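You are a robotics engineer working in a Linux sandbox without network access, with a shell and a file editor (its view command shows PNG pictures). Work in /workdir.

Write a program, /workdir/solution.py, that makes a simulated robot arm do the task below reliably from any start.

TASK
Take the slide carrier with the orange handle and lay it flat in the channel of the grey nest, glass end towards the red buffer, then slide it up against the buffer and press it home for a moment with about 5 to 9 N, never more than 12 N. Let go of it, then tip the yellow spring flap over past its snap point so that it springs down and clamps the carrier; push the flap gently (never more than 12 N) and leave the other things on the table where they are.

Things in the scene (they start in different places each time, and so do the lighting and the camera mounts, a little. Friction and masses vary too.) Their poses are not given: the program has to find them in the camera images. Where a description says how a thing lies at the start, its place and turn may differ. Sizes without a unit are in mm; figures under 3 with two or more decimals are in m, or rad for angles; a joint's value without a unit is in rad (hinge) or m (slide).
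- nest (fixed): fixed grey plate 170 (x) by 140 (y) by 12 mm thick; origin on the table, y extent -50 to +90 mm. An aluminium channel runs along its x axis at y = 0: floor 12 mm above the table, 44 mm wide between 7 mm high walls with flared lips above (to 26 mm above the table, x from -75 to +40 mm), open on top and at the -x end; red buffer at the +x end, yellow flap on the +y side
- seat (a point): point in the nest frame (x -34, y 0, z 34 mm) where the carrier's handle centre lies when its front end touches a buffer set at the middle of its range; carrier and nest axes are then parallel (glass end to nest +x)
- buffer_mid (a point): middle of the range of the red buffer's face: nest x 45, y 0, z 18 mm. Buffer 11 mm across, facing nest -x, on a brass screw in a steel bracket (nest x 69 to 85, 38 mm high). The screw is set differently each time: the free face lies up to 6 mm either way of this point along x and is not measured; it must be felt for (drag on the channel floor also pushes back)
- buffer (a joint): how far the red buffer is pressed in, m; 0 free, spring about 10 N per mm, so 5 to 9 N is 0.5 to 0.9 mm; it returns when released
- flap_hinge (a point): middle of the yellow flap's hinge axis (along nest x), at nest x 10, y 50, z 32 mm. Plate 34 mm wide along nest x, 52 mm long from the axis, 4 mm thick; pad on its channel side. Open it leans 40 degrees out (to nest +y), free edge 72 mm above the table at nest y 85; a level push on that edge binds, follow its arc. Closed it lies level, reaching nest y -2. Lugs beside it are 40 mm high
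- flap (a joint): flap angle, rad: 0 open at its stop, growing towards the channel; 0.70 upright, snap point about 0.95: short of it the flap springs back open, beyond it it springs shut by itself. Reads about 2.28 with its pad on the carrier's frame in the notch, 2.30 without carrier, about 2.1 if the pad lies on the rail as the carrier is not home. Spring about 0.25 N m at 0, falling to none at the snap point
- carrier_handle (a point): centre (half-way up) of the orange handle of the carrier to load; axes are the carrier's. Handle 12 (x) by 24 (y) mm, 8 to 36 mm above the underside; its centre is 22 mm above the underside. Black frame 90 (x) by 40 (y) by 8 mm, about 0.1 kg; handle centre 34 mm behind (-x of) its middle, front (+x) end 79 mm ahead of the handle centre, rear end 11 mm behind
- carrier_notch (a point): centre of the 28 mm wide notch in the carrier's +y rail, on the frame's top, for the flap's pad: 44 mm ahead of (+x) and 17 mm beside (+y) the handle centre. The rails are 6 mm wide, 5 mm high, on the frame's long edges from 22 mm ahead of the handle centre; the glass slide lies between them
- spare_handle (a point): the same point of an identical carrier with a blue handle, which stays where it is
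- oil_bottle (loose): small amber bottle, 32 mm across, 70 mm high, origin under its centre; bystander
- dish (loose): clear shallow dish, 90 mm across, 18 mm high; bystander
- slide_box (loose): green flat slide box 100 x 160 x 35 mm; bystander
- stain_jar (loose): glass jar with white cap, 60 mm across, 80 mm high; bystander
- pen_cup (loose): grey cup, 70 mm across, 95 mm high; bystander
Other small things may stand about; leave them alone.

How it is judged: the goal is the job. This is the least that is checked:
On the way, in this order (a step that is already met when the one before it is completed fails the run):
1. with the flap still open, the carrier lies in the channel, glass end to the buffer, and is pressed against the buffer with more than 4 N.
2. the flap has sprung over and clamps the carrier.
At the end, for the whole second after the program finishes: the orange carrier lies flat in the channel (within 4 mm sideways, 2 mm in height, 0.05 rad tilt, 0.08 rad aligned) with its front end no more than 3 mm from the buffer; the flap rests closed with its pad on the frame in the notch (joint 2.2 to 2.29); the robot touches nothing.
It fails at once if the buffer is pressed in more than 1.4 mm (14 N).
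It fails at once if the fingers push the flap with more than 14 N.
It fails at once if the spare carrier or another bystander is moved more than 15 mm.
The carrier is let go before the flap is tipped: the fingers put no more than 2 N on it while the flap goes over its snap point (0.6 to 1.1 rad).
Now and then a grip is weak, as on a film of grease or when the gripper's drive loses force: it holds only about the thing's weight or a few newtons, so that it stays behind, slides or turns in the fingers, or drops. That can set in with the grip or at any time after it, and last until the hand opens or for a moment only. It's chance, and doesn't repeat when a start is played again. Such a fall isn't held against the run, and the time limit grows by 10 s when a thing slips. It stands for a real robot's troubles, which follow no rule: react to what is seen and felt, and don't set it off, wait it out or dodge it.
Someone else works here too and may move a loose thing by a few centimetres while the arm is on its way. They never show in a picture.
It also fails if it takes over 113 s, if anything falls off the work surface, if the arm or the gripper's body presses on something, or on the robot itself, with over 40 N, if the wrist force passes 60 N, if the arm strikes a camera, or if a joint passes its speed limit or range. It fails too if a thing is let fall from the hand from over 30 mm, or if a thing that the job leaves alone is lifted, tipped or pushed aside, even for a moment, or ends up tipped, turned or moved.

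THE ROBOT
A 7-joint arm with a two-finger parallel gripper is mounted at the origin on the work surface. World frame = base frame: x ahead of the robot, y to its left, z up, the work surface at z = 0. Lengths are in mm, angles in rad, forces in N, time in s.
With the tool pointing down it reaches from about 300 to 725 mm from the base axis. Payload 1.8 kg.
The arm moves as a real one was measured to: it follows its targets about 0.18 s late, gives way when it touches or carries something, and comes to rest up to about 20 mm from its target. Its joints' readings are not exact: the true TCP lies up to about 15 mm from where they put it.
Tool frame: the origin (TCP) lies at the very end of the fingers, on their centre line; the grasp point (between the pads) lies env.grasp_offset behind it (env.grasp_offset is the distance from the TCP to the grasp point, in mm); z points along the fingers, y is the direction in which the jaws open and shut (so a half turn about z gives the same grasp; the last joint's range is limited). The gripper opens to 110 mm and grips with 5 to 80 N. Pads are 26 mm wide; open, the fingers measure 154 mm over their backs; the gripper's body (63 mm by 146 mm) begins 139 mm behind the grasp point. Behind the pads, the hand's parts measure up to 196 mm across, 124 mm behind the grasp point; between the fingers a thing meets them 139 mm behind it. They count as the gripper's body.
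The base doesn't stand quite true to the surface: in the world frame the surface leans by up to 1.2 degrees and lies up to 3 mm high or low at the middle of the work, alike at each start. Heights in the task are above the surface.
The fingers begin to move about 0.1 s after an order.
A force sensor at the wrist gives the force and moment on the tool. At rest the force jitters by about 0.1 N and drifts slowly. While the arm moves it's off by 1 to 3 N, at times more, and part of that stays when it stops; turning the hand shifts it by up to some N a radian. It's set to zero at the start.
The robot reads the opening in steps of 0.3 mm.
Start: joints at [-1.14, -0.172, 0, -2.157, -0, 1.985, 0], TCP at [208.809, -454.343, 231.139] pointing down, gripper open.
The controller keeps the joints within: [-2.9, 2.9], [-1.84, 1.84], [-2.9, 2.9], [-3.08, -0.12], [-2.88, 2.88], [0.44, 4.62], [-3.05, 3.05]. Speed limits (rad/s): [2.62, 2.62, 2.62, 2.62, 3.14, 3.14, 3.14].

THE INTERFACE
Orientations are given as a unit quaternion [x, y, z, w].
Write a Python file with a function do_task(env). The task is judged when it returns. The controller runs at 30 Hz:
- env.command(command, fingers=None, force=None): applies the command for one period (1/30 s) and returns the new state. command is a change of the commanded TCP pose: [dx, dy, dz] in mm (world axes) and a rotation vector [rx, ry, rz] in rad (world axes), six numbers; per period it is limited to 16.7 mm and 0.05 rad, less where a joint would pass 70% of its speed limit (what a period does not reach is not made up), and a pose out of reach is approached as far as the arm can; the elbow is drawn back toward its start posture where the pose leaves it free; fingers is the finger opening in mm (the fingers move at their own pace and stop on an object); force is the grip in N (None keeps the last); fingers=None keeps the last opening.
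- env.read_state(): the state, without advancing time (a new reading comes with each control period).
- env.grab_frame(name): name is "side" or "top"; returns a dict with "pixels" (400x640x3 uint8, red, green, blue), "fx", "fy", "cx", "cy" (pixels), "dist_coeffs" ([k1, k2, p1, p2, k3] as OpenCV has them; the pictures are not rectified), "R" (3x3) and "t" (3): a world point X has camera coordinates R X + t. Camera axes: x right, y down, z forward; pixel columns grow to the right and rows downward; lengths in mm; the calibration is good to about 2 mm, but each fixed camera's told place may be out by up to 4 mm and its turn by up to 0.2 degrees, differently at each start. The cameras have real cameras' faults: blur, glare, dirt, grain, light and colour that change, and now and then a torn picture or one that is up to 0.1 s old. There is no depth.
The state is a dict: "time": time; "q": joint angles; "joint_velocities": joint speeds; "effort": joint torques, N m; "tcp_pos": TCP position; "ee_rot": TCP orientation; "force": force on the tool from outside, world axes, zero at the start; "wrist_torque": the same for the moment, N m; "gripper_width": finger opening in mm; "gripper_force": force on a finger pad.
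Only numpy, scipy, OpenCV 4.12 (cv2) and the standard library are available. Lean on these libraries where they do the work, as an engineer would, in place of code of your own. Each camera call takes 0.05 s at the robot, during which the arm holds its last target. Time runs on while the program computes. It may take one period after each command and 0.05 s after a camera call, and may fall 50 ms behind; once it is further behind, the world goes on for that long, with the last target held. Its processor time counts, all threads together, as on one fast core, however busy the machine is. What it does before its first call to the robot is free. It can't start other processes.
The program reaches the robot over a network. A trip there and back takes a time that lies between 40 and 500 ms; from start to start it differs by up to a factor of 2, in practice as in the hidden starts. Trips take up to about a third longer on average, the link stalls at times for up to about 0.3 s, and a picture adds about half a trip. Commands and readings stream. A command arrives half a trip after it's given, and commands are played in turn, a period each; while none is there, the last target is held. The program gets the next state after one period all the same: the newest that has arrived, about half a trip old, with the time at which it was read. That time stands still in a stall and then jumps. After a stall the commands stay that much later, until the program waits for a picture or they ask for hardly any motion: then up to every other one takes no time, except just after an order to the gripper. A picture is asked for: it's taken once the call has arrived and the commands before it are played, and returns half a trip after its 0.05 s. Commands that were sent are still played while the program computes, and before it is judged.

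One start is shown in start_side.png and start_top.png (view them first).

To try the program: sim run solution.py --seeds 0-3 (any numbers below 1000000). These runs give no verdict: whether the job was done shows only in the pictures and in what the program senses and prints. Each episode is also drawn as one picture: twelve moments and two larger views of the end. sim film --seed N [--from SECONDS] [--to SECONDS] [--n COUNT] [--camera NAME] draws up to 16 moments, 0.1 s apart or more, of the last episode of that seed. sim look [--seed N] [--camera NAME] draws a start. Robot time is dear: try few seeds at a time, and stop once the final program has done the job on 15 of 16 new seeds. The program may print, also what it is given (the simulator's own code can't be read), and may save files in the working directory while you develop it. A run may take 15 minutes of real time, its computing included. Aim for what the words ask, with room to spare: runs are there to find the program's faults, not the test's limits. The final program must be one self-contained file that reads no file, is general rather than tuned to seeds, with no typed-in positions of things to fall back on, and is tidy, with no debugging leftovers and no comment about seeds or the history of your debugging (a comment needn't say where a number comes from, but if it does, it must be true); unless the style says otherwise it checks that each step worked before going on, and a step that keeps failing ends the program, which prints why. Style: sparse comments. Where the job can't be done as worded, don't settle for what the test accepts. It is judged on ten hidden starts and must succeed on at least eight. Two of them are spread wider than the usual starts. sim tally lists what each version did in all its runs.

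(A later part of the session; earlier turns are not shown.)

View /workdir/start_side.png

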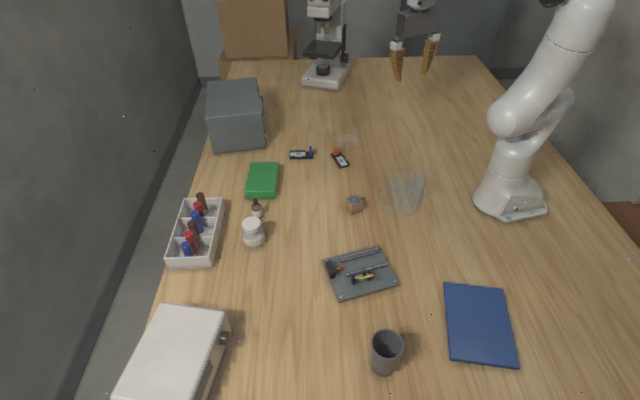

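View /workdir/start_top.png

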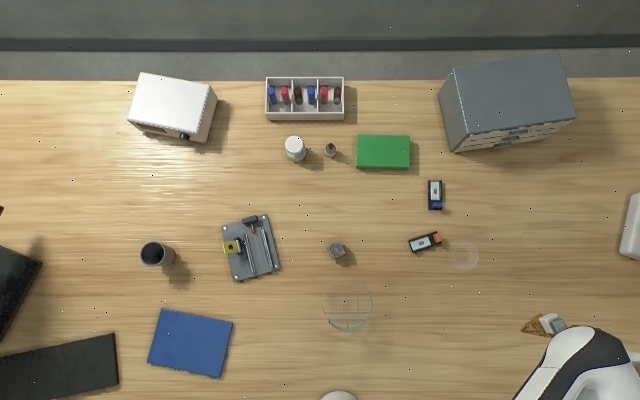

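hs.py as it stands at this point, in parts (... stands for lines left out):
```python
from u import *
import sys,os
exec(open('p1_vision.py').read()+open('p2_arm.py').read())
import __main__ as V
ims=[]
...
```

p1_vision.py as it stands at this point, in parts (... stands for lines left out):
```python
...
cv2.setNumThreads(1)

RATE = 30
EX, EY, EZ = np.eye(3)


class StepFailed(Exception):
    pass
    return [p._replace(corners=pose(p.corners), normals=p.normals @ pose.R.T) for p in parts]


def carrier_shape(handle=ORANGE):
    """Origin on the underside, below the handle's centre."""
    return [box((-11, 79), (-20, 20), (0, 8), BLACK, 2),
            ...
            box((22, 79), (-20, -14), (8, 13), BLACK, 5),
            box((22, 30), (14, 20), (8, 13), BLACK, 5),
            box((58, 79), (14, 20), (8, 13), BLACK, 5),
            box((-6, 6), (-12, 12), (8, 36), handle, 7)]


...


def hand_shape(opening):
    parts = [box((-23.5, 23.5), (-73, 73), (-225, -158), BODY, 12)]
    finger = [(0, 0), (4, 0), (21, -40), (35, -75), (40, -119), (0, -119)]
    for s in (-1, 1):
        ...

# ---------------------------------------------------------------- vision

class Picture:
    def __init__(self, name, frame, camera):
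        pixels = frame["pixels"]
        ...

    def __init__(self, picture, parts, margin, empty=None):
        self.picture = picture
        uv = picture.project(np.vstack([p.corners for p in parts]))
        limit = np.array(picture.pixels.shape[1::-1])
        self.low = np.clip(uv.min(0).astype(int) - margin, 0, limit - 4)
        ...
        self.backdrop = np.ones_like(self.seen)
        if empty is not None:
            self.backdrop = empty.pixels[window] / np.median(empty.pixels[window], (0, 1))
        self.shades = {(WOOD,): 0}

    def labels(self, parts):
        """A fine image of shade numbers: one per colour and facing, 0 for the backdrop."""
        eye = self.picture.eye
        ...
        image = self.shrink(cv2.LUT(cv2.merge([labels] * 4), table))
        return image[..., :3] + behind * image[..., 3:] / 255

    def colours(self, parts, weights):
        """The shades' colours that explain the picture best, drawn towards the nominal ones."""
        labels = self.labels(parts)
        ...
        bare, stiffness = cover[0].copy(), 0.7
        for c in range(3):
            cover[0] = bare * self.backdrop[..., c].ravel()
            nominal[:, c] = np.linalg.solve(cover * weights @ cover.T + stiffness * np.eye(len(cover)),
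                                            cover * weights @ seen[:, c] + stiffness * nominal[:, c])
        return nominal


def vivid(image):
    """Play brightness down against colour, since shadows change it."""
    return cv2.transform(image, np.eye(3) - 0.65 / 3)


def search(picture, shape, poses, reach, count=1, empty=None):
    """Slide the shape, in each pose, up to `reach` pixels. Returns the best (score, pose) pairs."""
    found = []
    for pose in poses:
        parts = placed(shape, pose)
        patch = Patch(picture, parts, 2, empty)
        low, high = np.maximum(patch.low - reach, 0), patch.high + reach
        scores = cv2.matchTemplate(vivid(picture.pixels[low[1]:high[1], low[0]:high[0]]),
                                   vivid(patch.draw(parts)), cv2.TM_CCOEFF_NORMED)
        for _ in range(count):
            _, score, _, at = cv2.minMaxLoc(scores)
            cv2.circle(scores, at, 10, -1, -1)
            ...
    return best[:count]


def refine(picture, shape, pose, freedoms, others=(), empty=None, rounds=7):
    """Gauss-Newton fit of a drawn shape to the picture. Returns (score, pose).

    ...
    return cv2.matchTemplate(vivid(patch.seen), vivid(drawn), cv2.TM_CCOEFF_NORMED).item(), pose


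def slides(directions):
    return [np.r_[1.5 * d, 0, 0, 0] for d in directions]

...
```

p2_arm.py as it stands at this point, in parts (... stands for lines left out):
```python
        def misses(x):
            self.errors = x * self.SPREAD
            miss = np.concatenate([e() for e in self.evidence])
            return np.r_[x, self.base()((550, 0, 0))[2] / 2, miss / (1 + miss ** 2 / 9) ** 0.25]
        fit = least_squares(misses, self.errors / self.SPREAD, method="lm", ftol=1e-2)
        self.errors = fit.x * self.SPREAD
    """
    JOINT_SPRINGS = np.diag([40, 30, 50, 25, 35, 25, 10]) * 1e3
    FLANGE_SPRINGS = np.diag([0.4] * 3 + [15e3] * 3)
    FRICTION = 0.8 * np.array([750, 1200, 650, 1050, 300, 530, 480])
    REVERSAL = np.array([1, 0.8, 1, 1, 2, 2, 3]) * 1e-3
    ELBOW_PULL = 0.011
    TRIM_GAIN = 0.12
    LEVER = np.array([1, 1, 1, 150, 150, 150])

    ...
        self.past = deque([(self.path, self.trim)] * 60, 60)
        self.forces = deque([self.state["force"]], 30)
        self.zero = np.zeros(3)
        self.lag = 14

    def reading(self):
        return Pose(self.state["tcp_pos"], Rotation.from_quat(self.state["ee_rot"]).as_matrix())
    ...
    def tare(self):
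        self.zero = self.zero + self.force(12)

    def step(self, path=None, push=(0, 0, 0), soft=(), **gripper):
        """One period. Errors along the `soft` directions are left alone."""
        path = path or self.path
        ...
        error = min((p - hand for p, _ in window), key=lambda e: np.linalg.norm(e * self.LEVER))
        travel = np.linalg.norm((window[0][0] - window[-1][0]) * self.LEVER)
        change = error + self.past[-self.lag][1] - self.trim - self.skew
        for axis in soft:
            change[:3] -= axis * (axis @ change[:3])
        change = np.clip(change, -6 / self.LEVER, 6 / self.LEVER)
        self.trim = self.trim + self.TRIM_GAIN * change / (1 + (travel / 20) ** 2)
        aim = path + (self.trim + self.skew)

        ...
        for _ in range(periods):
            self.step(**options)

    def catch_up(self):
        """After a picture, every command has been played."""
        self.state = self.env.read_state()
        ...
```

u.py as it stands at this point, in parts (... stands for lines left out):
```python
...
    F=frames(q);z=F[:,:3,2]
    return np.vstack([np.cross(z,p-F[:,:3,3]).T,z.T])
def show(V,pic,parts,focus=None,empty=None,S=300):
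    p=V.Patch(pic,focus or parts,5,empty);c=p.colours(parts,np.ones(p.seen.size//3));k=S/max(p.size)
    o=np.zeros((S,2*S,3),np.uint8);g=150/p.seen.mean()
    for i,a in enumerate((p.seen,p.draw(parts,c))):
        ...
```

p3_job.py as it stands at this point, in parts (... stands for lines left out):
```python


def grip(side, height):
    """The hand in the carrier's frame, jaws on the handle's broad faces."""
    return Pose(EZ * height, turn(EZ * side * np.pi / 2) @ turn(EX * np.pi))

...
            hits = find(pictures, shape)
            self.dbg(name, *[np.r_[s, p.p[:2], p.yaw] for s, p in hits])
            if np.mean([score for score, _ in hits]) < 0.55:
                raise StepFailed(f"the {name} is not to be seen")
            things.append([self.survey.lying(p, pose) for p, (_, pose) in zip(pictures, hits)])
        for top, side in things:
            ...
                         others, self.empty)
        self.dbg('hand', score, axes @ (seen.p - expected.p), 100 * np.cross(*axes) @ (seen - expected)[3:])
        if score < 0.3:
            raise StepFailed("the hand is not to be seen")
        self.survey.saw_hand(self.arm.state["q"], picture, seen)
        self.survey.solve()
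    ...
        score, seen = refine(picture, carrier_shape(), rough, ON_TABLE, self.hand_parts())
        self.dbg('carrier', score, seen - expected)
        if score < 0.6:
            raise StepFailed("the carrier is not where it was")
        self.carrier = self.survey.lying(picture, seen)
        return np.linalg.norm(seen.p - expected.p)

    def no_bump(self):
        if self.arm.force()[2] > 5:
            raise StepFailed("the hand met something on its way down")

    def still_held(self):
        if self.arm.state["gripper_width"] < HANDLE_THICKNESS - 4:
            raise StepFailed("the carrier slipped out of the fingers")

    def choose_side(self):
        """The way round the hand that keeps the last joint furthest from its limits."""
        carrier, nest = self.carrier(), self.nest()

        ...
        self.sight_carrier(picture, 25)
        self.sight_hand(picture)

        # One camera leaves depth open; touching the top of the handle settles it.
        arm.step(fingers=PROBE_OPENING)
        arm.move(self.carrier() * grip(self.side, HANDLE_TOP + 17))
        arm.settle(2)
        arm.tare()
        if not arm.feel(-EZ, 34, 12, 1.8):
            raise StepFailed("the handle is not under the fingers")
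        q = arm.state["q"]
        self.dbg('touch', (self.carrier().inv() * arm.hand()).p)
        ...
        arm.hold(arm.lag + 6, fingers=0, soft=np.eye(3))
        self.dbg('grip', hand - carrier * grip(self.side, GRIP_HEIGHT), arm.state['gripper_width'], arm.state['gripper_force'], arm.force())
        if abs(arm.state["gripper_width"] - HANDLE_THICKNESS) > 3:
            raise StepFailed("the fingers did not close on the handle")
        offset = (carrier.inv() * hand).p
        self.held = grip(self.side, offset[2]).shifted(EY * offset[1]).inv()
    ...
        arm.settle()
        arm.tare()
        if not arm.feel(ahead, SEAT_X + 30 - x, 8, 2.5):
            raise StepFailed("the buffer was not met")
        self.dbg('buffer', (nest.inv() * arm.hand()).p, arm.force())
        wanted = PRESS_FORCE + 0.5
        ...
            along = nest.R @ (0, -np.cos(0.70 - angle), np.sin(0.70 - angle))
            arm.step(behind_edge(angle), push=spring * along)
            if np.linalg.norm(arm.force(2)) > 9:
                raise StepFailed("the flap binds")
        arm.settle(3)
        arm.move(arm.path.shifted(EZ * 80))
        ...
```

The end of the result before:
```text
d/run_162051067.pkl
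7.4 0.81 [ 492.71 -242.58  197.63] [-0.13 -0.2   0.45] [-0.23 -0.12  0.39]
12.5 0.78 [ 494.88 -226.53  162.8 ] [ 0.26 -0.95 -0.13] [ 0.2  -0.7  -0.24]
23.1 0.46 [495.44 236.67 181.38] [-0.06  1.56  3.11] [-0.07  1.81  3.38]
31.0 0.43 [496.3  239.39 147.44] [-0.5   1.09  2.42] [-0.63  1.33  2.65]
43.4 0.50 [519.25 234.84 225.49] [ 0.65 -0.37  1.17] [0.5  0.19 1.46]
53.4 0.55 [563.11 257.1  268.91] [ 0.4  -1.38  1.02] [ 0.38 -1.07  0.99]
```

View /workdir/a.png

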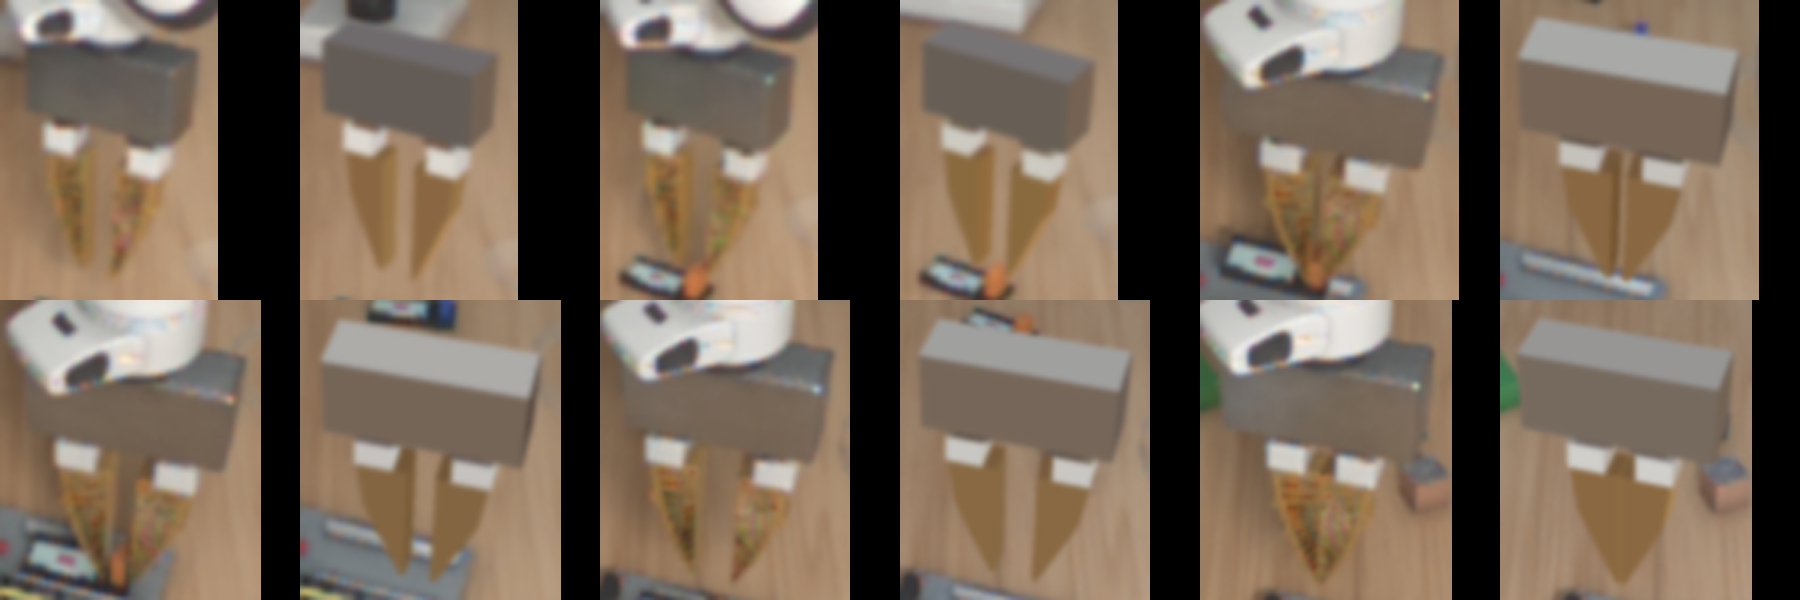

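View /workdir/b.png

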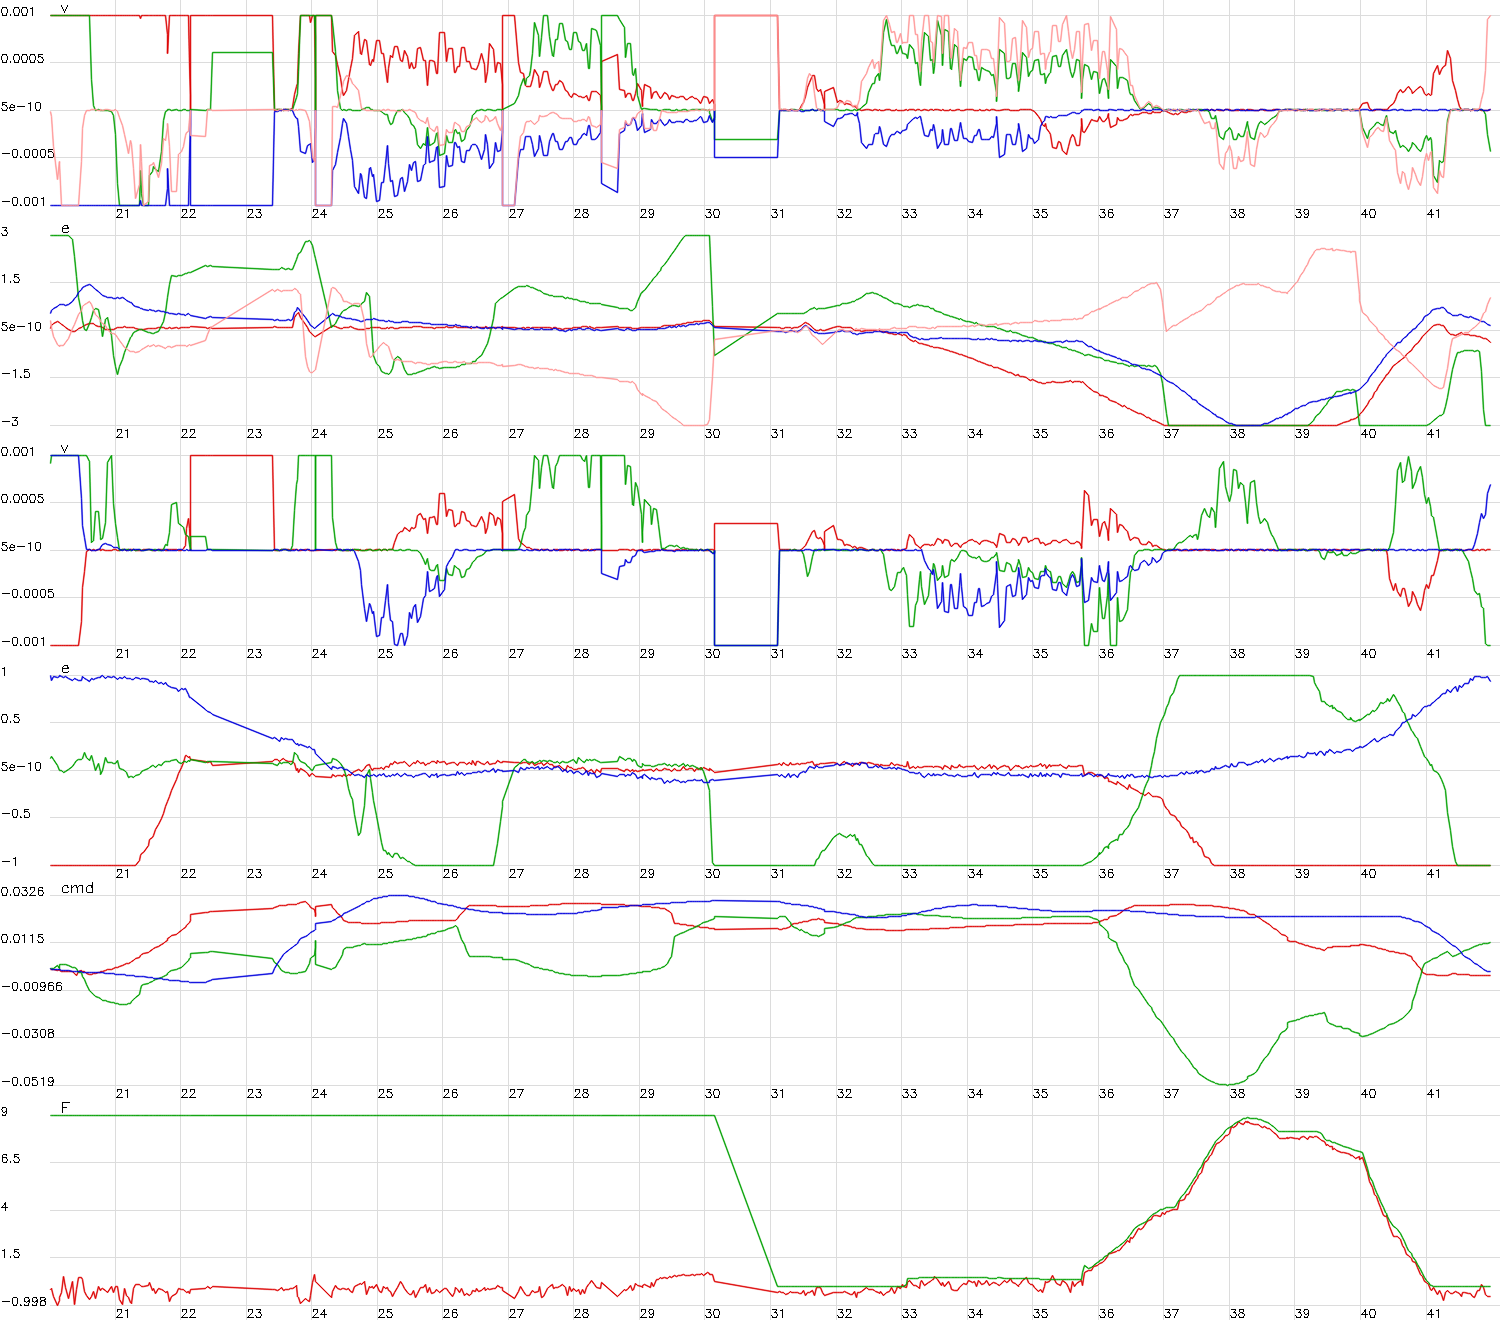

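```bash
cd /workdir; python3 - <<'E'
s=open('p1_vision.py').read()
s=s.replace("uv = picture.project(np.vstack([p.corners for p in parts]))","uv = picture.project(np.vstack([p.corners for p in parts if p.layer != UNFRAMED]))")
s=s.replace("(-225, -158), BODY, 12)","(-225, -158), BODY, UNFRAMED)")
s=s.replace("\n\n\ndef prism","\nUNFRAMED = 12  # the layer of the gripper's body, whose top the wrist may hide\n\n\ndef prism")
a=s.index("def refine(");b=s.index("def slides")
s=s[:a]+'''def refine(pictures, shape, pose, freedoms, others=(), empty=None, rounds=7):
    """Gauss-Newton fit of a drawn shape to the pictures. Returns (score, pose).

    Each freedom is a small twist, worth a fraction of a pixel.
    """
    def scene(at):
        return placed(shape, at) + list(others)

    patches = [Patch(picture, placed(shape, pose), 4, empty) for picture in pictures]
    for _ in range(rounds):
        nudged = [(scene(pose + f), scene(pose + -f)) for f in freedoms]
        rows = np.vstack([patch.equations(scene(pose), nudged) for patch in patches])
        step = np.linalg.lstsq(rows[:, :-1], rows[:, -1], rcond=1e-3)[0]
        pose = pose + np.clip(1.3 * step, -2.5, 2.5) @ np.array(freedoms)
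        if np.abs(step).max() < 0.05:
            break
    return np.mean([patch.score(scene(pose)) for patch in patches]), pose


'''+s[b:]
s=s.replace("def colours(self, parts, weights):","def colours(self, parts):").replace("cover * weights @ cover.T","weighted @ cover.T").replace("cover * weights @ seen","weighted @ seen").replace("            nominal[:, c] = np","            weighted = cover * self.weights\n            nominal[:, c] = np")
s=s.replace("        self.shades = {(WOOD,): 0}\n","        self.shades = {(WOOD,): 0}\n        self.weights = np.ones(self.seen.size // 3, np.float32)\n")
s=s.replace('''        return nominal

''','''        return nominal

    def equations(self, parts, nudged):
        """Per pixel, the change from each nudge and then the miss; outliers count for little."""
        colours = self.colours(parts)
        drawn = self.draw(parts, colours)
        hue = drawn / (np.linalg.norm(drawn, axis=2, keepdims=True) + 1)
        rows = [(self.draw(a, colours) - self.draw(b, colours)) / 2 for a, b in nudged]
        rows = np.array(rows + [self.seen - drawn])
        rows -= SHADOW * hue * (rows * hue).sum(-1, keepdims=True)
        miss = np.linalg.norm(rows[-1], axis=-1).ravel()
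        self.weights = 1 / (1 + (miss / (3.5 * np.median(miss) + 0.5)) ** 2)
        return (rows.reshape(len(rows), -1) * np.sqrt(self.weights).repeat(3)).T

    def score(self, parts):
        return cv2.matchTemplate(vivid(self.seen), vivid(self.draw(parts)), cv2.TM_CCOEFF_NORMED).item()

''')
s=s.replace('''    """Play brightness down against colour, since shadows change it."""
    return cv2.transform(image, np.eye(3) - 0.65 / 3)''','''    return cv2.transform(image, np.eye(3) - SHADOW / 3)''')
s=s.replace("class Picture:","SHADOW = 0.65  # share of a brightness difference that is put down to shadow\n\n\nclass Picture:")
a=s.index("def find(")
s=s[:a]+'''def orange_handle(picture, carrier):
    at = picture.project(carrier((0, 0, 27)))
    red, _, blue = cv2.getRectSubPix(picture.pixels, (1, 1), tuple(at)).ravel()
    return red > 1.15 * blue


def find(pictures, shape, accept=lambda picture, pose: True):
    """Look for the shape all over the arm's reach. Returns a score and a pose for each picture."""
    starts = yawed(Pose(MID_REACH), np.arange(24) * np.pi / 12)
    candidates = []
    for source in pictures:
        for _, guess in search(source, shape, starts, np.array([170, 105]), count=3):
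            hits = [search(p, shape, yawed(guess, np.linspace(-0.3, 0.3, 5)), 12)[0] for p in pictures]
            merit = sum(score + accept(p, pose) / 2 for p, (score, pose) in zip(pictures, hits))
            candidates.append((merit, hits))
    hits = max(candidates, key=lambda c: c[0])[1]
    return [refine([p], shape, pose, ON_TABLE, rounds=12) for p, (_, pose) in zip(pictures, hits)]


def triangulate(pictures, points):
    """Where the lines of sight through the points meet."""
    axes = [picture.across(point) for picture, point in zip(pictures, points)]
    return np.linalg.lstsq(np.vstack(axes), np.concatenate([a @ p for a, p in zip(axes, points)]),
                           rcond=None)[0]
'''
s=s.replace("EX, EY, EZ = np.eye(3)\n","EX, EY, EZ = np.eye(3)\nMID_REACH = 550 * EX\n")
s=s.replace("def carrier_shape(handle=ORANGE)","def carrier_shape()").replace("(8, 36), handle, 7","(8, 36), ORANGE, 7")
open('p1_vision.py','w').write(s)

s=open('p2_arm.py').read()
s=s.replace("self.base()((550, 0, 0))","self.base()(MID_REACH)")
s=s.replace("TRIM_GAIN = 0.12","TRIM_GAIN = 0.09").replace("0.8 * np.array([750, 1200, 650, 1050, 300, 530, 480])","0.75 * np.array([750, 1150, 650, 900, 450, 550, 500])")
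s=s.replace("soft=(), **gripper):","soft=(), trimmed=True, **gripper):")
s=s.replace("""        for axis in soft:
""","""        load = np.linalg.norm(self.force())
        if load > self.BLOCKED and change[:3] @ self.force() < 0:
            trimmed = False
        for axis in soft:
""").replace("        self.trim = self.trim + self.TRIM","        if trimmed and self.fresh:\n            self.trim = self.trim + self.TRIM")
s=s.replace("    LEVER =","    BLOCKED = 12\n    LEVER =").replace("        self.lag = 14\n","        self.lag, self.fresh = 14, True\n")
s=s.replace('''    def catch_up''','''    def jaws(self, opening, **options):
        """Work the fingers and wait until they stand still."""
        widths = []
        for _ in range(2 * RATE):
            self.step(fingers=opening, **options)
            if self.fresh:
                widths.append(self.state["gripper_width"])
            stopped = len(widths) > self.lag + 3 and np.ptp(widths[-5:]) < 0.4
            if stopped or abs(self.state["gripper_width"] - opening) < 1:
                return

    def catch_up''')
open('p2_arm.py','w').write(s)
s=open('u.py').read().replace("p.colours(parts,np.ones(p.seen.size//3))","p.colours(parts)");open('u.py','w').write(s)
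s=open('hs.py').read().replace("refine(P,","refine([P],");open('hs.py','w').write(s)
E
cat > p3_job.py <<'E'


# ---------------------------------------------------------------- the job

HANDLE_THICKNESS, HANDLE_TOP = 12, 36
GRIP_HEIGHT, GRIP_FORCE = 13, 30
PROBE_OPENING, PUSH_OPENING, CLEAR_OPENING = 8, 21, 32
FLOOR, SEAT_X, LAY_X = 12, -34, -50
CARRY_HEIGHT, TRAVEL_HEIGHT = 100, 130
PRESS_FORCE, FORCE_CAP = 7.2, 10
FLAP_UPRIGHT, FLAP_SNAP = 0.70, 0.95
LAST_START = 105


def grip(side, height):
    """The hand in the carrier's frame, jaws on the handle's broad faces."""
    return Pose(EZ * height, turn(EZ * side * np.pi / 2) @ turn(EX * np.pi))


class Job:
    def __init__(self, env):
        self.env = env
        self.survey = Survey()
        self.arm = Arm(env, self.survey)
        self.home = self.arm.path
        self.side = 1
        self.nest = self.carrier = None  # functions giving their poses
        self.held = None  # the carrier in the hand's frame
        self.empty = None  # the side view without the hand in it

    def dbg(self, *a):  # DBG
        np.set_printoptions(suppress=True, linewidth=200)  # DBG
        print('%.1f' % self.arm.state['time'], *[np.round(x, 2) if isinstance(x, (np.ndarray, float)) else x for x in a])  # DBG

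    def attempt(self, step, recover=None, tries=3):
        for left in reversed(range(tries)):
            try:
                return step()
            except StepFailed as failure:
                if not left or self.arm.state["time"] > LAST_START:
                    raise
                print(f"Trying again: {failure}")
            if recover:
                recover()

    def run(self):
        self.attempt(self.look_round)
        self.attempt(self.load, self.start_over, tries=4)
        self.attempt(self.tip_flap, self.leave_flap)

    # ---- seeing

    def picture(self, name):
        frame = self.env.grab_frame(name)
        self.arm.catch_up()
        self.survey.told[name] = Pose(frame["t"], frame["R"]).inv()
        return Picture(name, frame, self.survey.camera(name))

    def hand_parts(self):
        return placed(hand_shape(self.arm.state["gripper_width"]), self.arm.hand())

    def nest_parts(self, flap=0.0):
        return placed(nest_shape(flap), self.nest())

    def look_round(self):
        top = self.picture("top")
        asked = self.arm.state["time"]
        self.empty = self.picture("side")
        trip = (self.arm.state["time"] - asked - 0.05) / 1.5
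        self.arm.lag = int(np.clip((trip + 0.2) * RATE, 8, 24))
        pictures = [top, self.empty]
        found = {"nest": find(pictures, nest_shape()),
                 "carrier": find(pictures, carrier_shape(), orange_handle)}
        for name, ((top_score, one), (side_score, other)) in found.items():
            self.dbg(name, np.r_[top_score, one.p[:2], one.yaw], np.r_[side_score, other.p[:2], other.yaw])  # DBG
            gap = one - other
            if min(top_score, side_score) < 0.4 or np.linalg.norm(gap[:2]) > 30 or abs(gap[5]) > 0.15:
                raise StepFailed(f"the {name} is not to be seen")
        nest, carrier = [[self.survey.lying(p, pose) for p, (_, pose) in zip(pictures, hits)]
                         for hits in found.values()]
        self.survey.saw_twice(*nest)
        self.survey.saw_twice(*carrier)
        self.survey.solve()
        self.nest, self.carrier = nest[1], carrier[1]

    def sight_hand(self, picture, others=()):
        shape = placed(hand_shape(self.arm.state["gripper_width"]), KNUCKLES.inv())
        expected = self.arm.hand() * KNUCKLES
        axes = picture.across(expected.p)
        score, rough = search(picture, shape, [expected], 9, empty=self.empty)[0]
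        rough = expected.shifted(axes.T @ axes @ (rough.p - expected.p))
        _, seen = refine([picture], shape, rough, slides(axes) + turns([np.cross(*axes)], 0.012),
                         others, self.empty)
        self.dbg('hand', score, axes @ (seen.p - expected.p), 100 * np.cross(*axes) @ (seen - expected)[3:])  # DBG
        if score < 0.35:
            raise StepFailed("the hand is not to be seen")
        self.survey.saw_hand(self.arm.state["q"], picture, seen)
        self.survey.solve()

    def sight_carrier(self, picture, reach):
        """Look for the carrier near its last place. Returns how far it has moved."""
        expected = self.carrier()
        hits = search(picture, carrier_shape(), yawed(expected, np.linspace(-0.6, 0.6, 7)), reach, 2)
        _, rough = max(hits, key=lambda hit: hit[0] + orange_handle(picture, hit[1]) / 2)
        score, seen = refine([picture], carrier_shape(), rough, ON_TABLE,
                             self.hand_parts() + self.nest_parts())
        self.dbg('carrier', score, (seen - expected)[[0, 1, 5]])  # DBG
        if score < 0.55 or not orange_handle(picture, seen):
            raise StepFailed("the carrier is not where it was")
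        self.carrier = self.survey.lying(picture, seen)
        return np.linalg.norm(seen.p - expected.p)

    def sight_held(self):
        """Update where the carrier sits in the hand. Returns how far it has slid down."""
        picture = self.picture("side")
        self.still_held()
        expected = self.arm.hand() * self.held
        axes = picture.across(expected.p)
        _, rough = search(picture, carrier_shape(), [expected], 9, empty=self.empty)[0]
        rough = expected.shifted(axes.T @ axes @ (rough.p - expected.p))
        score, seen = refine([picture], carrier_shape(), rough, slides(axes) + turns([EZ]),
                             self.hand_parts(), self.empty)
        if score < 0.5:
            raise StepFailed("the carrier is not to be seen in the hand")
        self.sight_hand(picture, placed(carrier_shape(), seen))
        seen, expected = self.survey.camera("side") * picture.view * seen, self.arm.hand() * self.held
        miss = axes @ (seen(MIDDLE) - expected(MIDDLE))
        self.dbg('held', score, miss, (seen - expected)[3:] * 100)  # DBG
        slid = -miss[1] / axes[1, 2] if miss[1] < -3.5 else 0
        shift = miss[0] * axes[0] - slid * EZ if slid else miss @ axes
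        self.held = self.arm.hand().inv() * expected.shifted(shift)
        return slid

    def sight_in_channel(self, x):
        """Check that the carrier lies in the channel near nest x. Returns where it is seen."""
        picture, nest = self.picture("side"), self.nest()
        _, rough = search(picture, carrier_shape(), [nest * Pose((x, 0, FLOOR))], 8, empty=self.empty)[0]
        score, seen = refine([picture], carrier_shape(), rough, ON_TABLE,
                             self.hand_parts() + self.nest_parts())
        at = nest.inv() * seen
        self.dbg('channel', score, at.p, at.yaw)  # DBG
        if score < 0.5 or abs(at(MIDDLE)[1]) > 4.5 or abs(at.yaw) > 0.09:
            raise StepFailed("the carrier does not lie flat in the channel")
        return at.p[0]

    def sight_flap(self, x):
        """The flap angle that explains the side view best."""
        carrier = placed(carrier_shape(), self.nest() * Pose((x, 0, FLOOR)))
        patch = Patch(self.picture("side"), [self.nest_parts(a)[-1] for a in (0, 1.5, 2.3)], 2)
        angles = np.r_[0, np.arange(1.9, 2.5, 0.02)]
        scores = [patch.score(self.nest_parts(a) + carrier) for a in angles]
        self.dbg('flap', angles[np.argmax(scores)], max(scores), scores[0])  # DBG
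        return angles[np.argmax(scores)]

    def find_again(self):
        """Find the carrier with both cameras, wherever and however it has come to rest."""
        pictures = [self.picture("top"), self.picture("side")]
        self.empty = pictures[1]
        (_, above), (_, beside) = find(pictures, carrier_shape(), orange_handle)
        lift = triangulate(pictures, [above(MIDDLE), beside(MIDDLE)]) - above(MIDDLE)
        score, pose = refine(pictures, carrier_shape(), above.shifted(lift),
                             slides(np.eye(3)) + turns(np.eye(3), 0.04), self.nest_parts(), rounds=15)
        self.dbg('again', score, pose.p, pose.yaw, pose.R[:, 2], (self.nest().inv() * pose).p)  # DBG
        if score < 0.6 or pose.R[2, 2] < 0.7 or not orange_handle(pictures[0], pose):
            raise StepFailed("the carrier is not to be seen lying handle up")
        if pose(MIDDLE)[2] < 11 and pose.R[2, 2] > 0.995:
            pose = beside
        self.carrier = self.survey.lying(self.empty, pose)

    # ---- feeling

    def no_bump(self):
        if self.arm.force(5)[2] > 5:
            raise StepFailed("the hand met something on its way down")

    def holding(self):
        return abs(self.arm.state["gripper_width"] - HANDLE_THICKNESS) < 6

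    def still_held(self):
        if self.arm.state["gripper_width"] < HANDLE_THICKNESS / 2:
            self.held = None
            raise StepFailed("the carrier slipped out of the fingers")

    # ---- doing

    def rise(self, height=TRAVEL_HEIGHT):
        if self.arm.path.p[2] < height - 1:
            self.arm.move(self.arm.path.shifted(EZ * (height - self.arm.path.p[2])), 110)

    def load(self):
        at = self.nest().inv() * self.carrier()
        if -75 < at.p[0] < SEAT_X + 8 and np.abs(at(MIDDLE)[1:] - (0, FLOOR + 8)).max() < 3.5 \
                and abs(at.yaw) < 0.08:
            self.hover()
            self.straddle()
        else:
            self.hover()
            self.probe()
            self.straddle()
            self.grasp()
            self.carry()
            self.attempt(self.lay, self.still_held)
        self.press()

    def start_over(self):
        arm = self.arm
        if self.held is not None:
            arm.hold(12)
            arm.feel(-EZ, (arm.hand() * self.held).p[2] + 10, 20, 3)
            arm.relax(EZ)
            self.held = None
        arm.jaws(CLEAR_OPENING, trimmed=False)
        self.rise()
        arm.move(Pose(self.home.p, turn(EZ * self.swing(self.home.p)) @ arm.path.R), 260)
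        arm.hold(6)
        self.attempt(self.find_again, tries=2)

    def swing(self, point):
        here = self.arm.path.p
        return np.arctan2(point[1], point[0]) - np.arctan2(here[1], here[0])

    def choose_side(self):
        """The way round the hand that keeps the last joint furthest from its limits."""
        def strain(side):
            there = self.arm.wrist_angle(self.nest() * grip(side, 0))
            here = there + wrap(self.arm.wrist_angle(self.carrier() * grip(side, 0)) - there)
            return max(abs(here), abs(there))
        self.side = min((1, -1), key=strain)

    def hover(self):
        arm = self.arm
        self.choose_side()
        arm.step(fingers=CLEAR_OPENING, force=GRIP_FORCE)
        out_of_sight = EY * 40 * min(0, np.sin(self.carrier().yaw))
        above = (self.carrier() * grip(self.side, 80)).shifted(out_of_sight)
        arm.move(above.shifted(50 * EZ))
        arm.move(above)
        arm.settle(3)
        picture = self.picture("side")
        self.sight_carrier(picture, 25)
        self.sight_hand(picture)

    def probe(self):
        """One camera leaves depth open; touching the top of the handle settles it."""
        arm = self.arm
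        for _ in range(3):
            up = self.carrier().R[:, 2]
            arm.step(fingers=PROBE_OPENING)
            arm.move(self.carrier() * grip(self.side, HANDLE_TOP + 17))
            arm.settle(2.5)
            arm.tare()
            met = arm.feel(-up, 32, 12, 1.8)
            q, top = arm.state["q"], self.carrier()(EZ * HANDLE_TOP)[2]
            self.dbg('touch', met, (self.carrier().inv() * arm.hand()).p)  # DBG
            arm.relax(up)
            arm.move(arm.path.shifted(up * (8 if met else 32)))
            arm.jaws(CLEAR_OPENING)
            picture = self.picture("side")
            if self.sight_carrier(picture, 20) < 10 and met:
                self.survey.touched(q, top, 0.5 if top < HANDLE_TOP + 1 else 2)
                self.sight_hand(picture)
                return
            self.rise(top + 17)
        raise StepFailed("the handle is not under the fingers")

    def straddle(self):
        arm = self.arm
        arm.move(self.carrier() * grip(self.side, HANDLE_TOP + 6))
        arm.settle(3)
        arm.tare()
        arm.move(self.carrier() * grip(self.side, GRIP_HEIGHT), 25, self.no_bump)
        arm.settle(watch=self.no_bump)

    def grasp(self):
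        arm = self.arm
        offset = (self.carrier().inv() * arm.hand()).p
        arm.jaws(0, trimmed=False)
        self.dbg('grip', offset, arm.state['gripper_width'], arm.state['gripper_force'], arm.force())  # DBG
        if abs(arm.state["gripper_width"] - HANDLE_THICKNESS) > 3.5:
            raise StepFailed("the fingers did not close on the handle")
        self.held = grip(self.side, offset[2]).shifted(EY * offset[1]).inv()

    def over_channel(self, height):
        return self.nest() * Pose((LAY_X, 0, height)) * self.held.inv()

    def carry(self):
        arm = self.arm
        arm.move(arm.path.shifted(EZ * (CARRY_HEIGHT - self.carrier().p[2])), 90, self.still_held)
        arm.move(self.over_channel(CARRY_HEIGHT), 180, self.still_held)

    def lay(self):
        arm = self.arm
        arm.move(self.over_channel(50), 80, self.still_held)
        arm.settle(3, watch=self.still_held)
        slid = self.sight_held()
        arm.move(self.over_channel(32), 40, self.still_held)
        arm.settle(1.5, watch=self.still_held)
        arm.tare()
        sideways = self.nest().R[:, 1]
        met = arm.feel(-EZ, 36, 11, 3.5, [sideways])
        q, at = arm.state["q"], self.nest().inv() * arm.hand() * self.held
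        self.dbg('down', at.p, (at - Pose())[3:] * 100, arm.force())  # DBG
        arm.relax(EZ, sideways)
        if not met and self.holding():
            raise StepFailed("the channel floor was not met")
        self.sight_in_channel(at.p[0])
        if not slid and self.holding() and abs(at.p[2] - FLOOR) < 5:
            self.survey.touched(q, self.survey.hand(q).p[2] - at.p[2] + FLOOR, 1.5)

    def press(self):
        """With the jaws eased, the rear finger pushes the carrier and the channel guides it."""
        arm = self.arm
        arm.jaws(PUSH_OPENING, trimmed=False)
        self.held = None
        self.survey.solve()
        nest = self.nest()
        ahead, play = nest.R[:, 0], (PUSH_OPENING - HANDLE_THICKNESS) / 2

        def hand_x():
            return (nest.inv() * arm.hand()).p[0]

        arm.move(nest * Pose((hand_x(), 0, FLOOR)) * grip(self.side, GRIP_HEIGHT + 2), 25)
        arm.settle(1.5)
        arm.tare()
        if not arm.feel(ahead, SEAT_X + 32 - hand_x(), 8, 2.2):
            raise StepFailed("the buffer was not met")
        self.dbg('buffer', (nest.inv() * arm.hand()).p, arm.force() @ nest.R)  # DBG
        push, steady = 0.0, 0
        for _ in range(7 * RATE):
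            # With one pad loaded, the gripper reports half the force on it.
            felt = max(-arm.force() @ ahead, 2 * arm.state["gripper_force"])
            if arm.fresh:
                push += np.clip(PRESS_FORCE - felt, -6, 3) * 0.5 / arm.lag
                steady = steady + 1 if abs(felt - PRESS_FORCE) < 1 else 0
            if steady > 20 or felt > FORCE_CAP:
                break
            arm.step(push=push * ahead, trimmed=False)
        self.dbg('pressed', (nest.inv() * arm.hand()).p, arm.force(10) @ nest.R, felt, push, steady)  # DBG
        self.seat = hand_x() - play - 1.5

        # Unload slowly, or the buffer throws the carrier back.
        back = self.seat + 3 - (nest.inv() * arm.path).p[0]
        for share in np.linspace(1, 0, 40):
            arm.step(arm.path.shifted(ahead * back / 40), push=push * share * ahead, trimmed=False)
        arm.hold(8, trimmed=False)
        arm.jaws(CLEAR_OPENING)
        self.rise(100)
        arm.hold(8)
        if steady <= 20:
            raise StepFailed("the force on the buffer did not steady")
        self.dbg('seat', self.seat)  # DBG
        seen = self.sight_in_channel(self.seat)
        if abs(seen - SEAT_X) > 9 or seen < self.seat - 5:
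            raise StepFailed("the carrier is not home")

    def behind_flap(self, angle):
        """The hand with the side of its shut fingers against the flap's free edge."""
        lean = FLAP_UPRIGHT - angle
        overlap = np.interp(angle, [0, FLAP_UPRIGHT], [19, 11])
        tips = (10, 50 + 52 * np.sin(lean) + 15, 32 + 52 * np.cos(lean) - overlap)
        return self.nest() * Pose(tips) * grip(self.side, 0)

    def tip_flap(self):
        arm, nest = self.arm, self.nest()
        first = self.behind_flap(0)
        start = first.shifted(nest.R @ (0, 9, -9))
        arm.step(fingers=0)
        arm.move(start.shifted(EZ * (100 - start.p[2])))
        arm.settle(4)
        arm.tare()
        arm.move(start, 50, self.no_bump)
        arm.settle(2, watch=self.no_bump)
        arm.tare()
        for share in np.linspace(0, 1, 20):
            arm.step(start + share * (first - start))
        peak = 0  # DBG
        for angle in np.linspace(0, 1.25, 110):
            spring = np.interp(angle, [0, 0.15, FLAP_SNAP], [0, 3.5, 0])
            along = nest.R @ (0, -np.cos(FLAP_UPRIGHT - angle), np.sin(FLAP_UPRIGHT - angle))
            arm.step(self.behind_flap(angle), push=spring * along)
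            peak = max(peak, np.linalg.norm(arm.force(1)))  # DBG
            if np.linalg.norm(arm.force(2)) > FORCE_CAP - 1:
                raise StepFailed("the flap binds")
        self.dbg('flap force', peak)  # DBG
        arm.settle(3, patience=1)
        self.rise(150)
        arm.hold(8)
        angle = self.sight_flap(self.seat)
        if angle < FLAP_SNAP:
            raise StepFailed("the flap sprang back open")

    def leave_flap(self):
        arm = self.arm
        if arm.path.p[2] < 100:
            arm.move(self.behind_flap(0).shifted(self.nest().R[:, 1] * 14), 30)
        self.rise()


def do_task(env):
    job = Job(env)
    try:
        job.run()
        print("Done: the carrier is home and clamped.")
    except StepFailed as failure:
        print(f"Stopped: {failure}")
    job.dbg('errors', job.survey.errors[:10] / job.survey.SPREAD[:10], job.arm.lag)  # DBG
    env.notes.append(('end', job.survey.errors, job.nest().p, job.nest().R))  # DBG
E
OMP_NUM_THREADS=1 python3 hs.py d/run_162051067.pkl && cat p1_vision.py p2_arm.py p3_job.py rec.py > t.py && sim run t.py --seeds 1-3
```

```text
d/run_162051067.pkl
7.4 0.90 [ 492.71 -242.58  197.63] [ 0.07 -0.21 -0.37] [ 0.07 -0.21 -0.37]
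12.5 0.91 [ 494.88 -226.53  162.8 ] [ 0.41 -1.19 -1.07] [ 0.41 -1.19 -1.07]
23.1 0.75 [495.44 236.67 181.38] [ 1.28 -1.09  0.4 ] [ 1.28 -1.13  0.47]
31.0 0.70 [496.3  239.39 147.44] [ 0.95 -1.24 -0.45] [ 0.95 -1.24 -0.45]
43.4 0.82 [519.25 234.84 225.49] [ 1.41 -1.89  0.06] [ 1.41 -1.77  0.06]
53.4 0.85 [563.11 257.1  268.91] [ 0.46 -1.98  0.01] [ 0.54 -1.91 -0.06]
seed 1: stopped at 20.83 s: the program stopped with an error, or used up its computing time (20.83 s, 2.17 s of it while the program computed)
  peaks (forces smoothed over 0.04 s; joint_speed as a share of its limit): {'wrist_N': 3.11, 'joint_speed': 0.27}
  printed:
    Traceback (most recent call last):
      File "/workdir/t.py", line 970, in do_task
        try: _inner(r)
             ~~~~~~^^^
      File "/workdir/t.py", line 951, in do_task
        job.run()
        ~~~~~~~^^
      File "/workdir/t.py", line 597, in run
        self.attempt(self.load, self.start_over, tries=4)
        ~~~~~~~~~~~~^^^^^^^^^^^^^^^^^^^^^^^^^^^^^^^^^^^^^
      File "/workdir/t.py", line 587, in attempt
        return step()
      File "/workdir/t.py", line 751, in load
        self.attempt(self.lay, self.still_held)
        ~~~~~~~~~~~~^^^^^^^^^^^^^^^^^^^^^^^^^^^
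      File "/workdir/t.py", line 587, in attempt
        return step()
      File "/workdir/t.py", line 844, in lay
        slid = self.sight_held()
      File "/workdir/t.py", line 676, in sight_held
        miss = axes @ (seen(MIDDLE) - expected(MIDDLE))
                            ^^^^^^
    NameError: name 'MIDDLE' is not defined
    0.6 nest [  0.8  628.29 127.85   0.26] [  0.83 630.87 122.3    0.26]
    0.6 carrier [   0.87  624.17 -189.6    -1.38] [   0.84  626.17 -191.49   -1.37]
    7.2 carrier 0.81 [-0.1  -0.46  0.  ]
    7.2 hand 0.82 [  4.96 -10.81] 2.34
    11.0 touch True [-0.24 -0.24 33.06]
    12.4 carrier 0.74 [-0.08 -1.52 -0.  ]
    12.4 hand 0.89 [-0.15  0.12] 0.31
    15.3 grip [-0.19  0.81 12.84] 9.86 30.0 [-0.36  0.01  0.55]
    20.6 hand 0.4 [-0.71 -0.18] 1.31
    d/run_168859032.pkl t=20.7
seed 2: stopped at 21.70 s: the program stopped with an error, or used up its computing time (21.7 s, 2.24 s of it while the program computed)
  peaks (forces smoothed over 0.04 s; joint_speed as a share of its limit): {'wrist_N': 4.65, 'joint_speed': 0.33}; upsets: ['carrier was moved 19 mm at 4.4 s']
  printed:
    Traceback (most recent call last):
      File "/workdir/t.py", line 970, in do_task
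        try: _inner(r)
             ~~~~~~^^^
      File "/workdir/t.py", line 951, in do_task
        job.run()
        ~~~~~~~^^
      File "/workdir/t.py", line 597, in run
        self.attempt(self.load, self.start_over, tries=4)
        ~~~~~~~~~~~~^^^^^^^^^^^^^^^^^^^^^^^^^^^^^^^^^^^^^
      File "/workdir/t.py", line 587, in attempt
        return step()
      File "/workdir/t.py", line 751, in load
        self.attempt(self.lay, self.still_held)
        ~~~~~~~~~~~~^^^^^^^^^^^^^^^^^^^^^^^^^^^
      File "/workdir/t.py", line 587, in attempt
        return step()
      File "/workdir/t.py", line 844, in lay
        slid = self.sight_held()
      File "/workdir/t.py", line 676, in sight_held
        miss = axes @ (seen(MIDDLE) - expected(MIDDLE))
                            ^^^^^^
    NameError: name 'MIDDLE' is not defined
    0.9 nest [  0.81 476.66  37.09  -0.24] [  0.89 479.69  48.01  -0.25]
    0.9 carrier [   0.9   502.53 -193.66    0.36] [   0.87  504.97 -180.75    0.33]
    7.0 carrier 0.81 [17.   -9.53  0.01]
    7.0 hand 0.85 [-1.9  -7.15] 1.91
    10.9 touch True [ 0.78 -0.33 36.29]
    12.5 carrier 0.8 [ 0.13 -0.25  0.  ]
    12.5 hand 0.85 [0.09 0.03] 0.57
    15.8 grip [-0.64  0.96 13.32] 9.86 30.0 [-0.8   0.44  1.63]
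    21.4 hand 0.66 [-0.56  0.72] 0.84
    d/run_168863085.pkl t=21.5
seed 3: stopped at 26.25 s: the program stopped with an error, or used up its computing time (26.25 s, 2.24 s of it while the program computed)
  peaks (forces smoothed over 0.04 s; joint_speed as a share of its limit): {'wrist_N': 3.94, 'joint_speed': 0.32}; upsets: ['carrier was moved 25 mm at 4.4 s']
  printed:
    Traceback (most recent call last):
      File "/workdir/t.py", line 970, in do_task
        try: _inner(r)
             ~~~~~~^^^
      File "/workdir/t.py", line 951, in do_task
        job.run()
        ~~~~~~~^^
      File "/workdir/t.py", line 597, in run
        self.attempt(self.load, self.start_over, tries=4)
        ~~~~~~~~~~~~^^^^^^^^^^^^^^^^^^^^^^^^^^^^^^^^^^^^^
      File "/workdir/t.py", line 587, in attempt
        return step()
      File "/workdir/t.py", line 751, in load
        self.attempt(self.lay, self.still_held)
        ~~~~~~~~~~~~^^^^^^^^^^^^^^^^^^^^^^^^^^^
      File "/workdir/t.py", line 587, in attempt
        return step()
      File "/workdir/t.py", line 844, in lay
        slid = self.sight_held()
      File "/workdir/t.py", line 676, in sight_held
        miss = axes @ (seen(MIDDLE) - expected(MIDDLE))
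                            ^^^^^^
    NameError: name 'MIDDLE' is not defined
    1.0 nest [  0.71 596.85 193.46   0.06] [  0.85 595.63 198.76   0.04]
    1.0 carrier [   0.91  654.86 -271.77    3.1 ] [   0.92  653.71 -267.33    3.09]
    7.7 carrier 0.94 [-12.12  20.93   0.01]
    7.7 hand 0.78 [ 2.25 -5.31] 2.94
    11.5 touch True [ 1.83  0.72 36.04]
    13.3 carrier 0.9 [ 0.67 -1.45 -0.03]
    13.3 hand 0.79 [ 0.78 -0.22] 1.39
    17.2 grip [-0.28 -1.12 13.25] 9.86 29.99 [ 0.3  -0.07  0.07]
    25.9 hand 0.73 [1.32 0.03] 1.62
    d/run_168885395.pkl t=26.1
seed 1 drawn, picture: /workdir/pics/film_9_1.png
seed 2 drawn, picture: /workdir/pics/film_9_2.png
seed 3 drawn, picture: /workdir/pics/film_9_3.png
3 run
```

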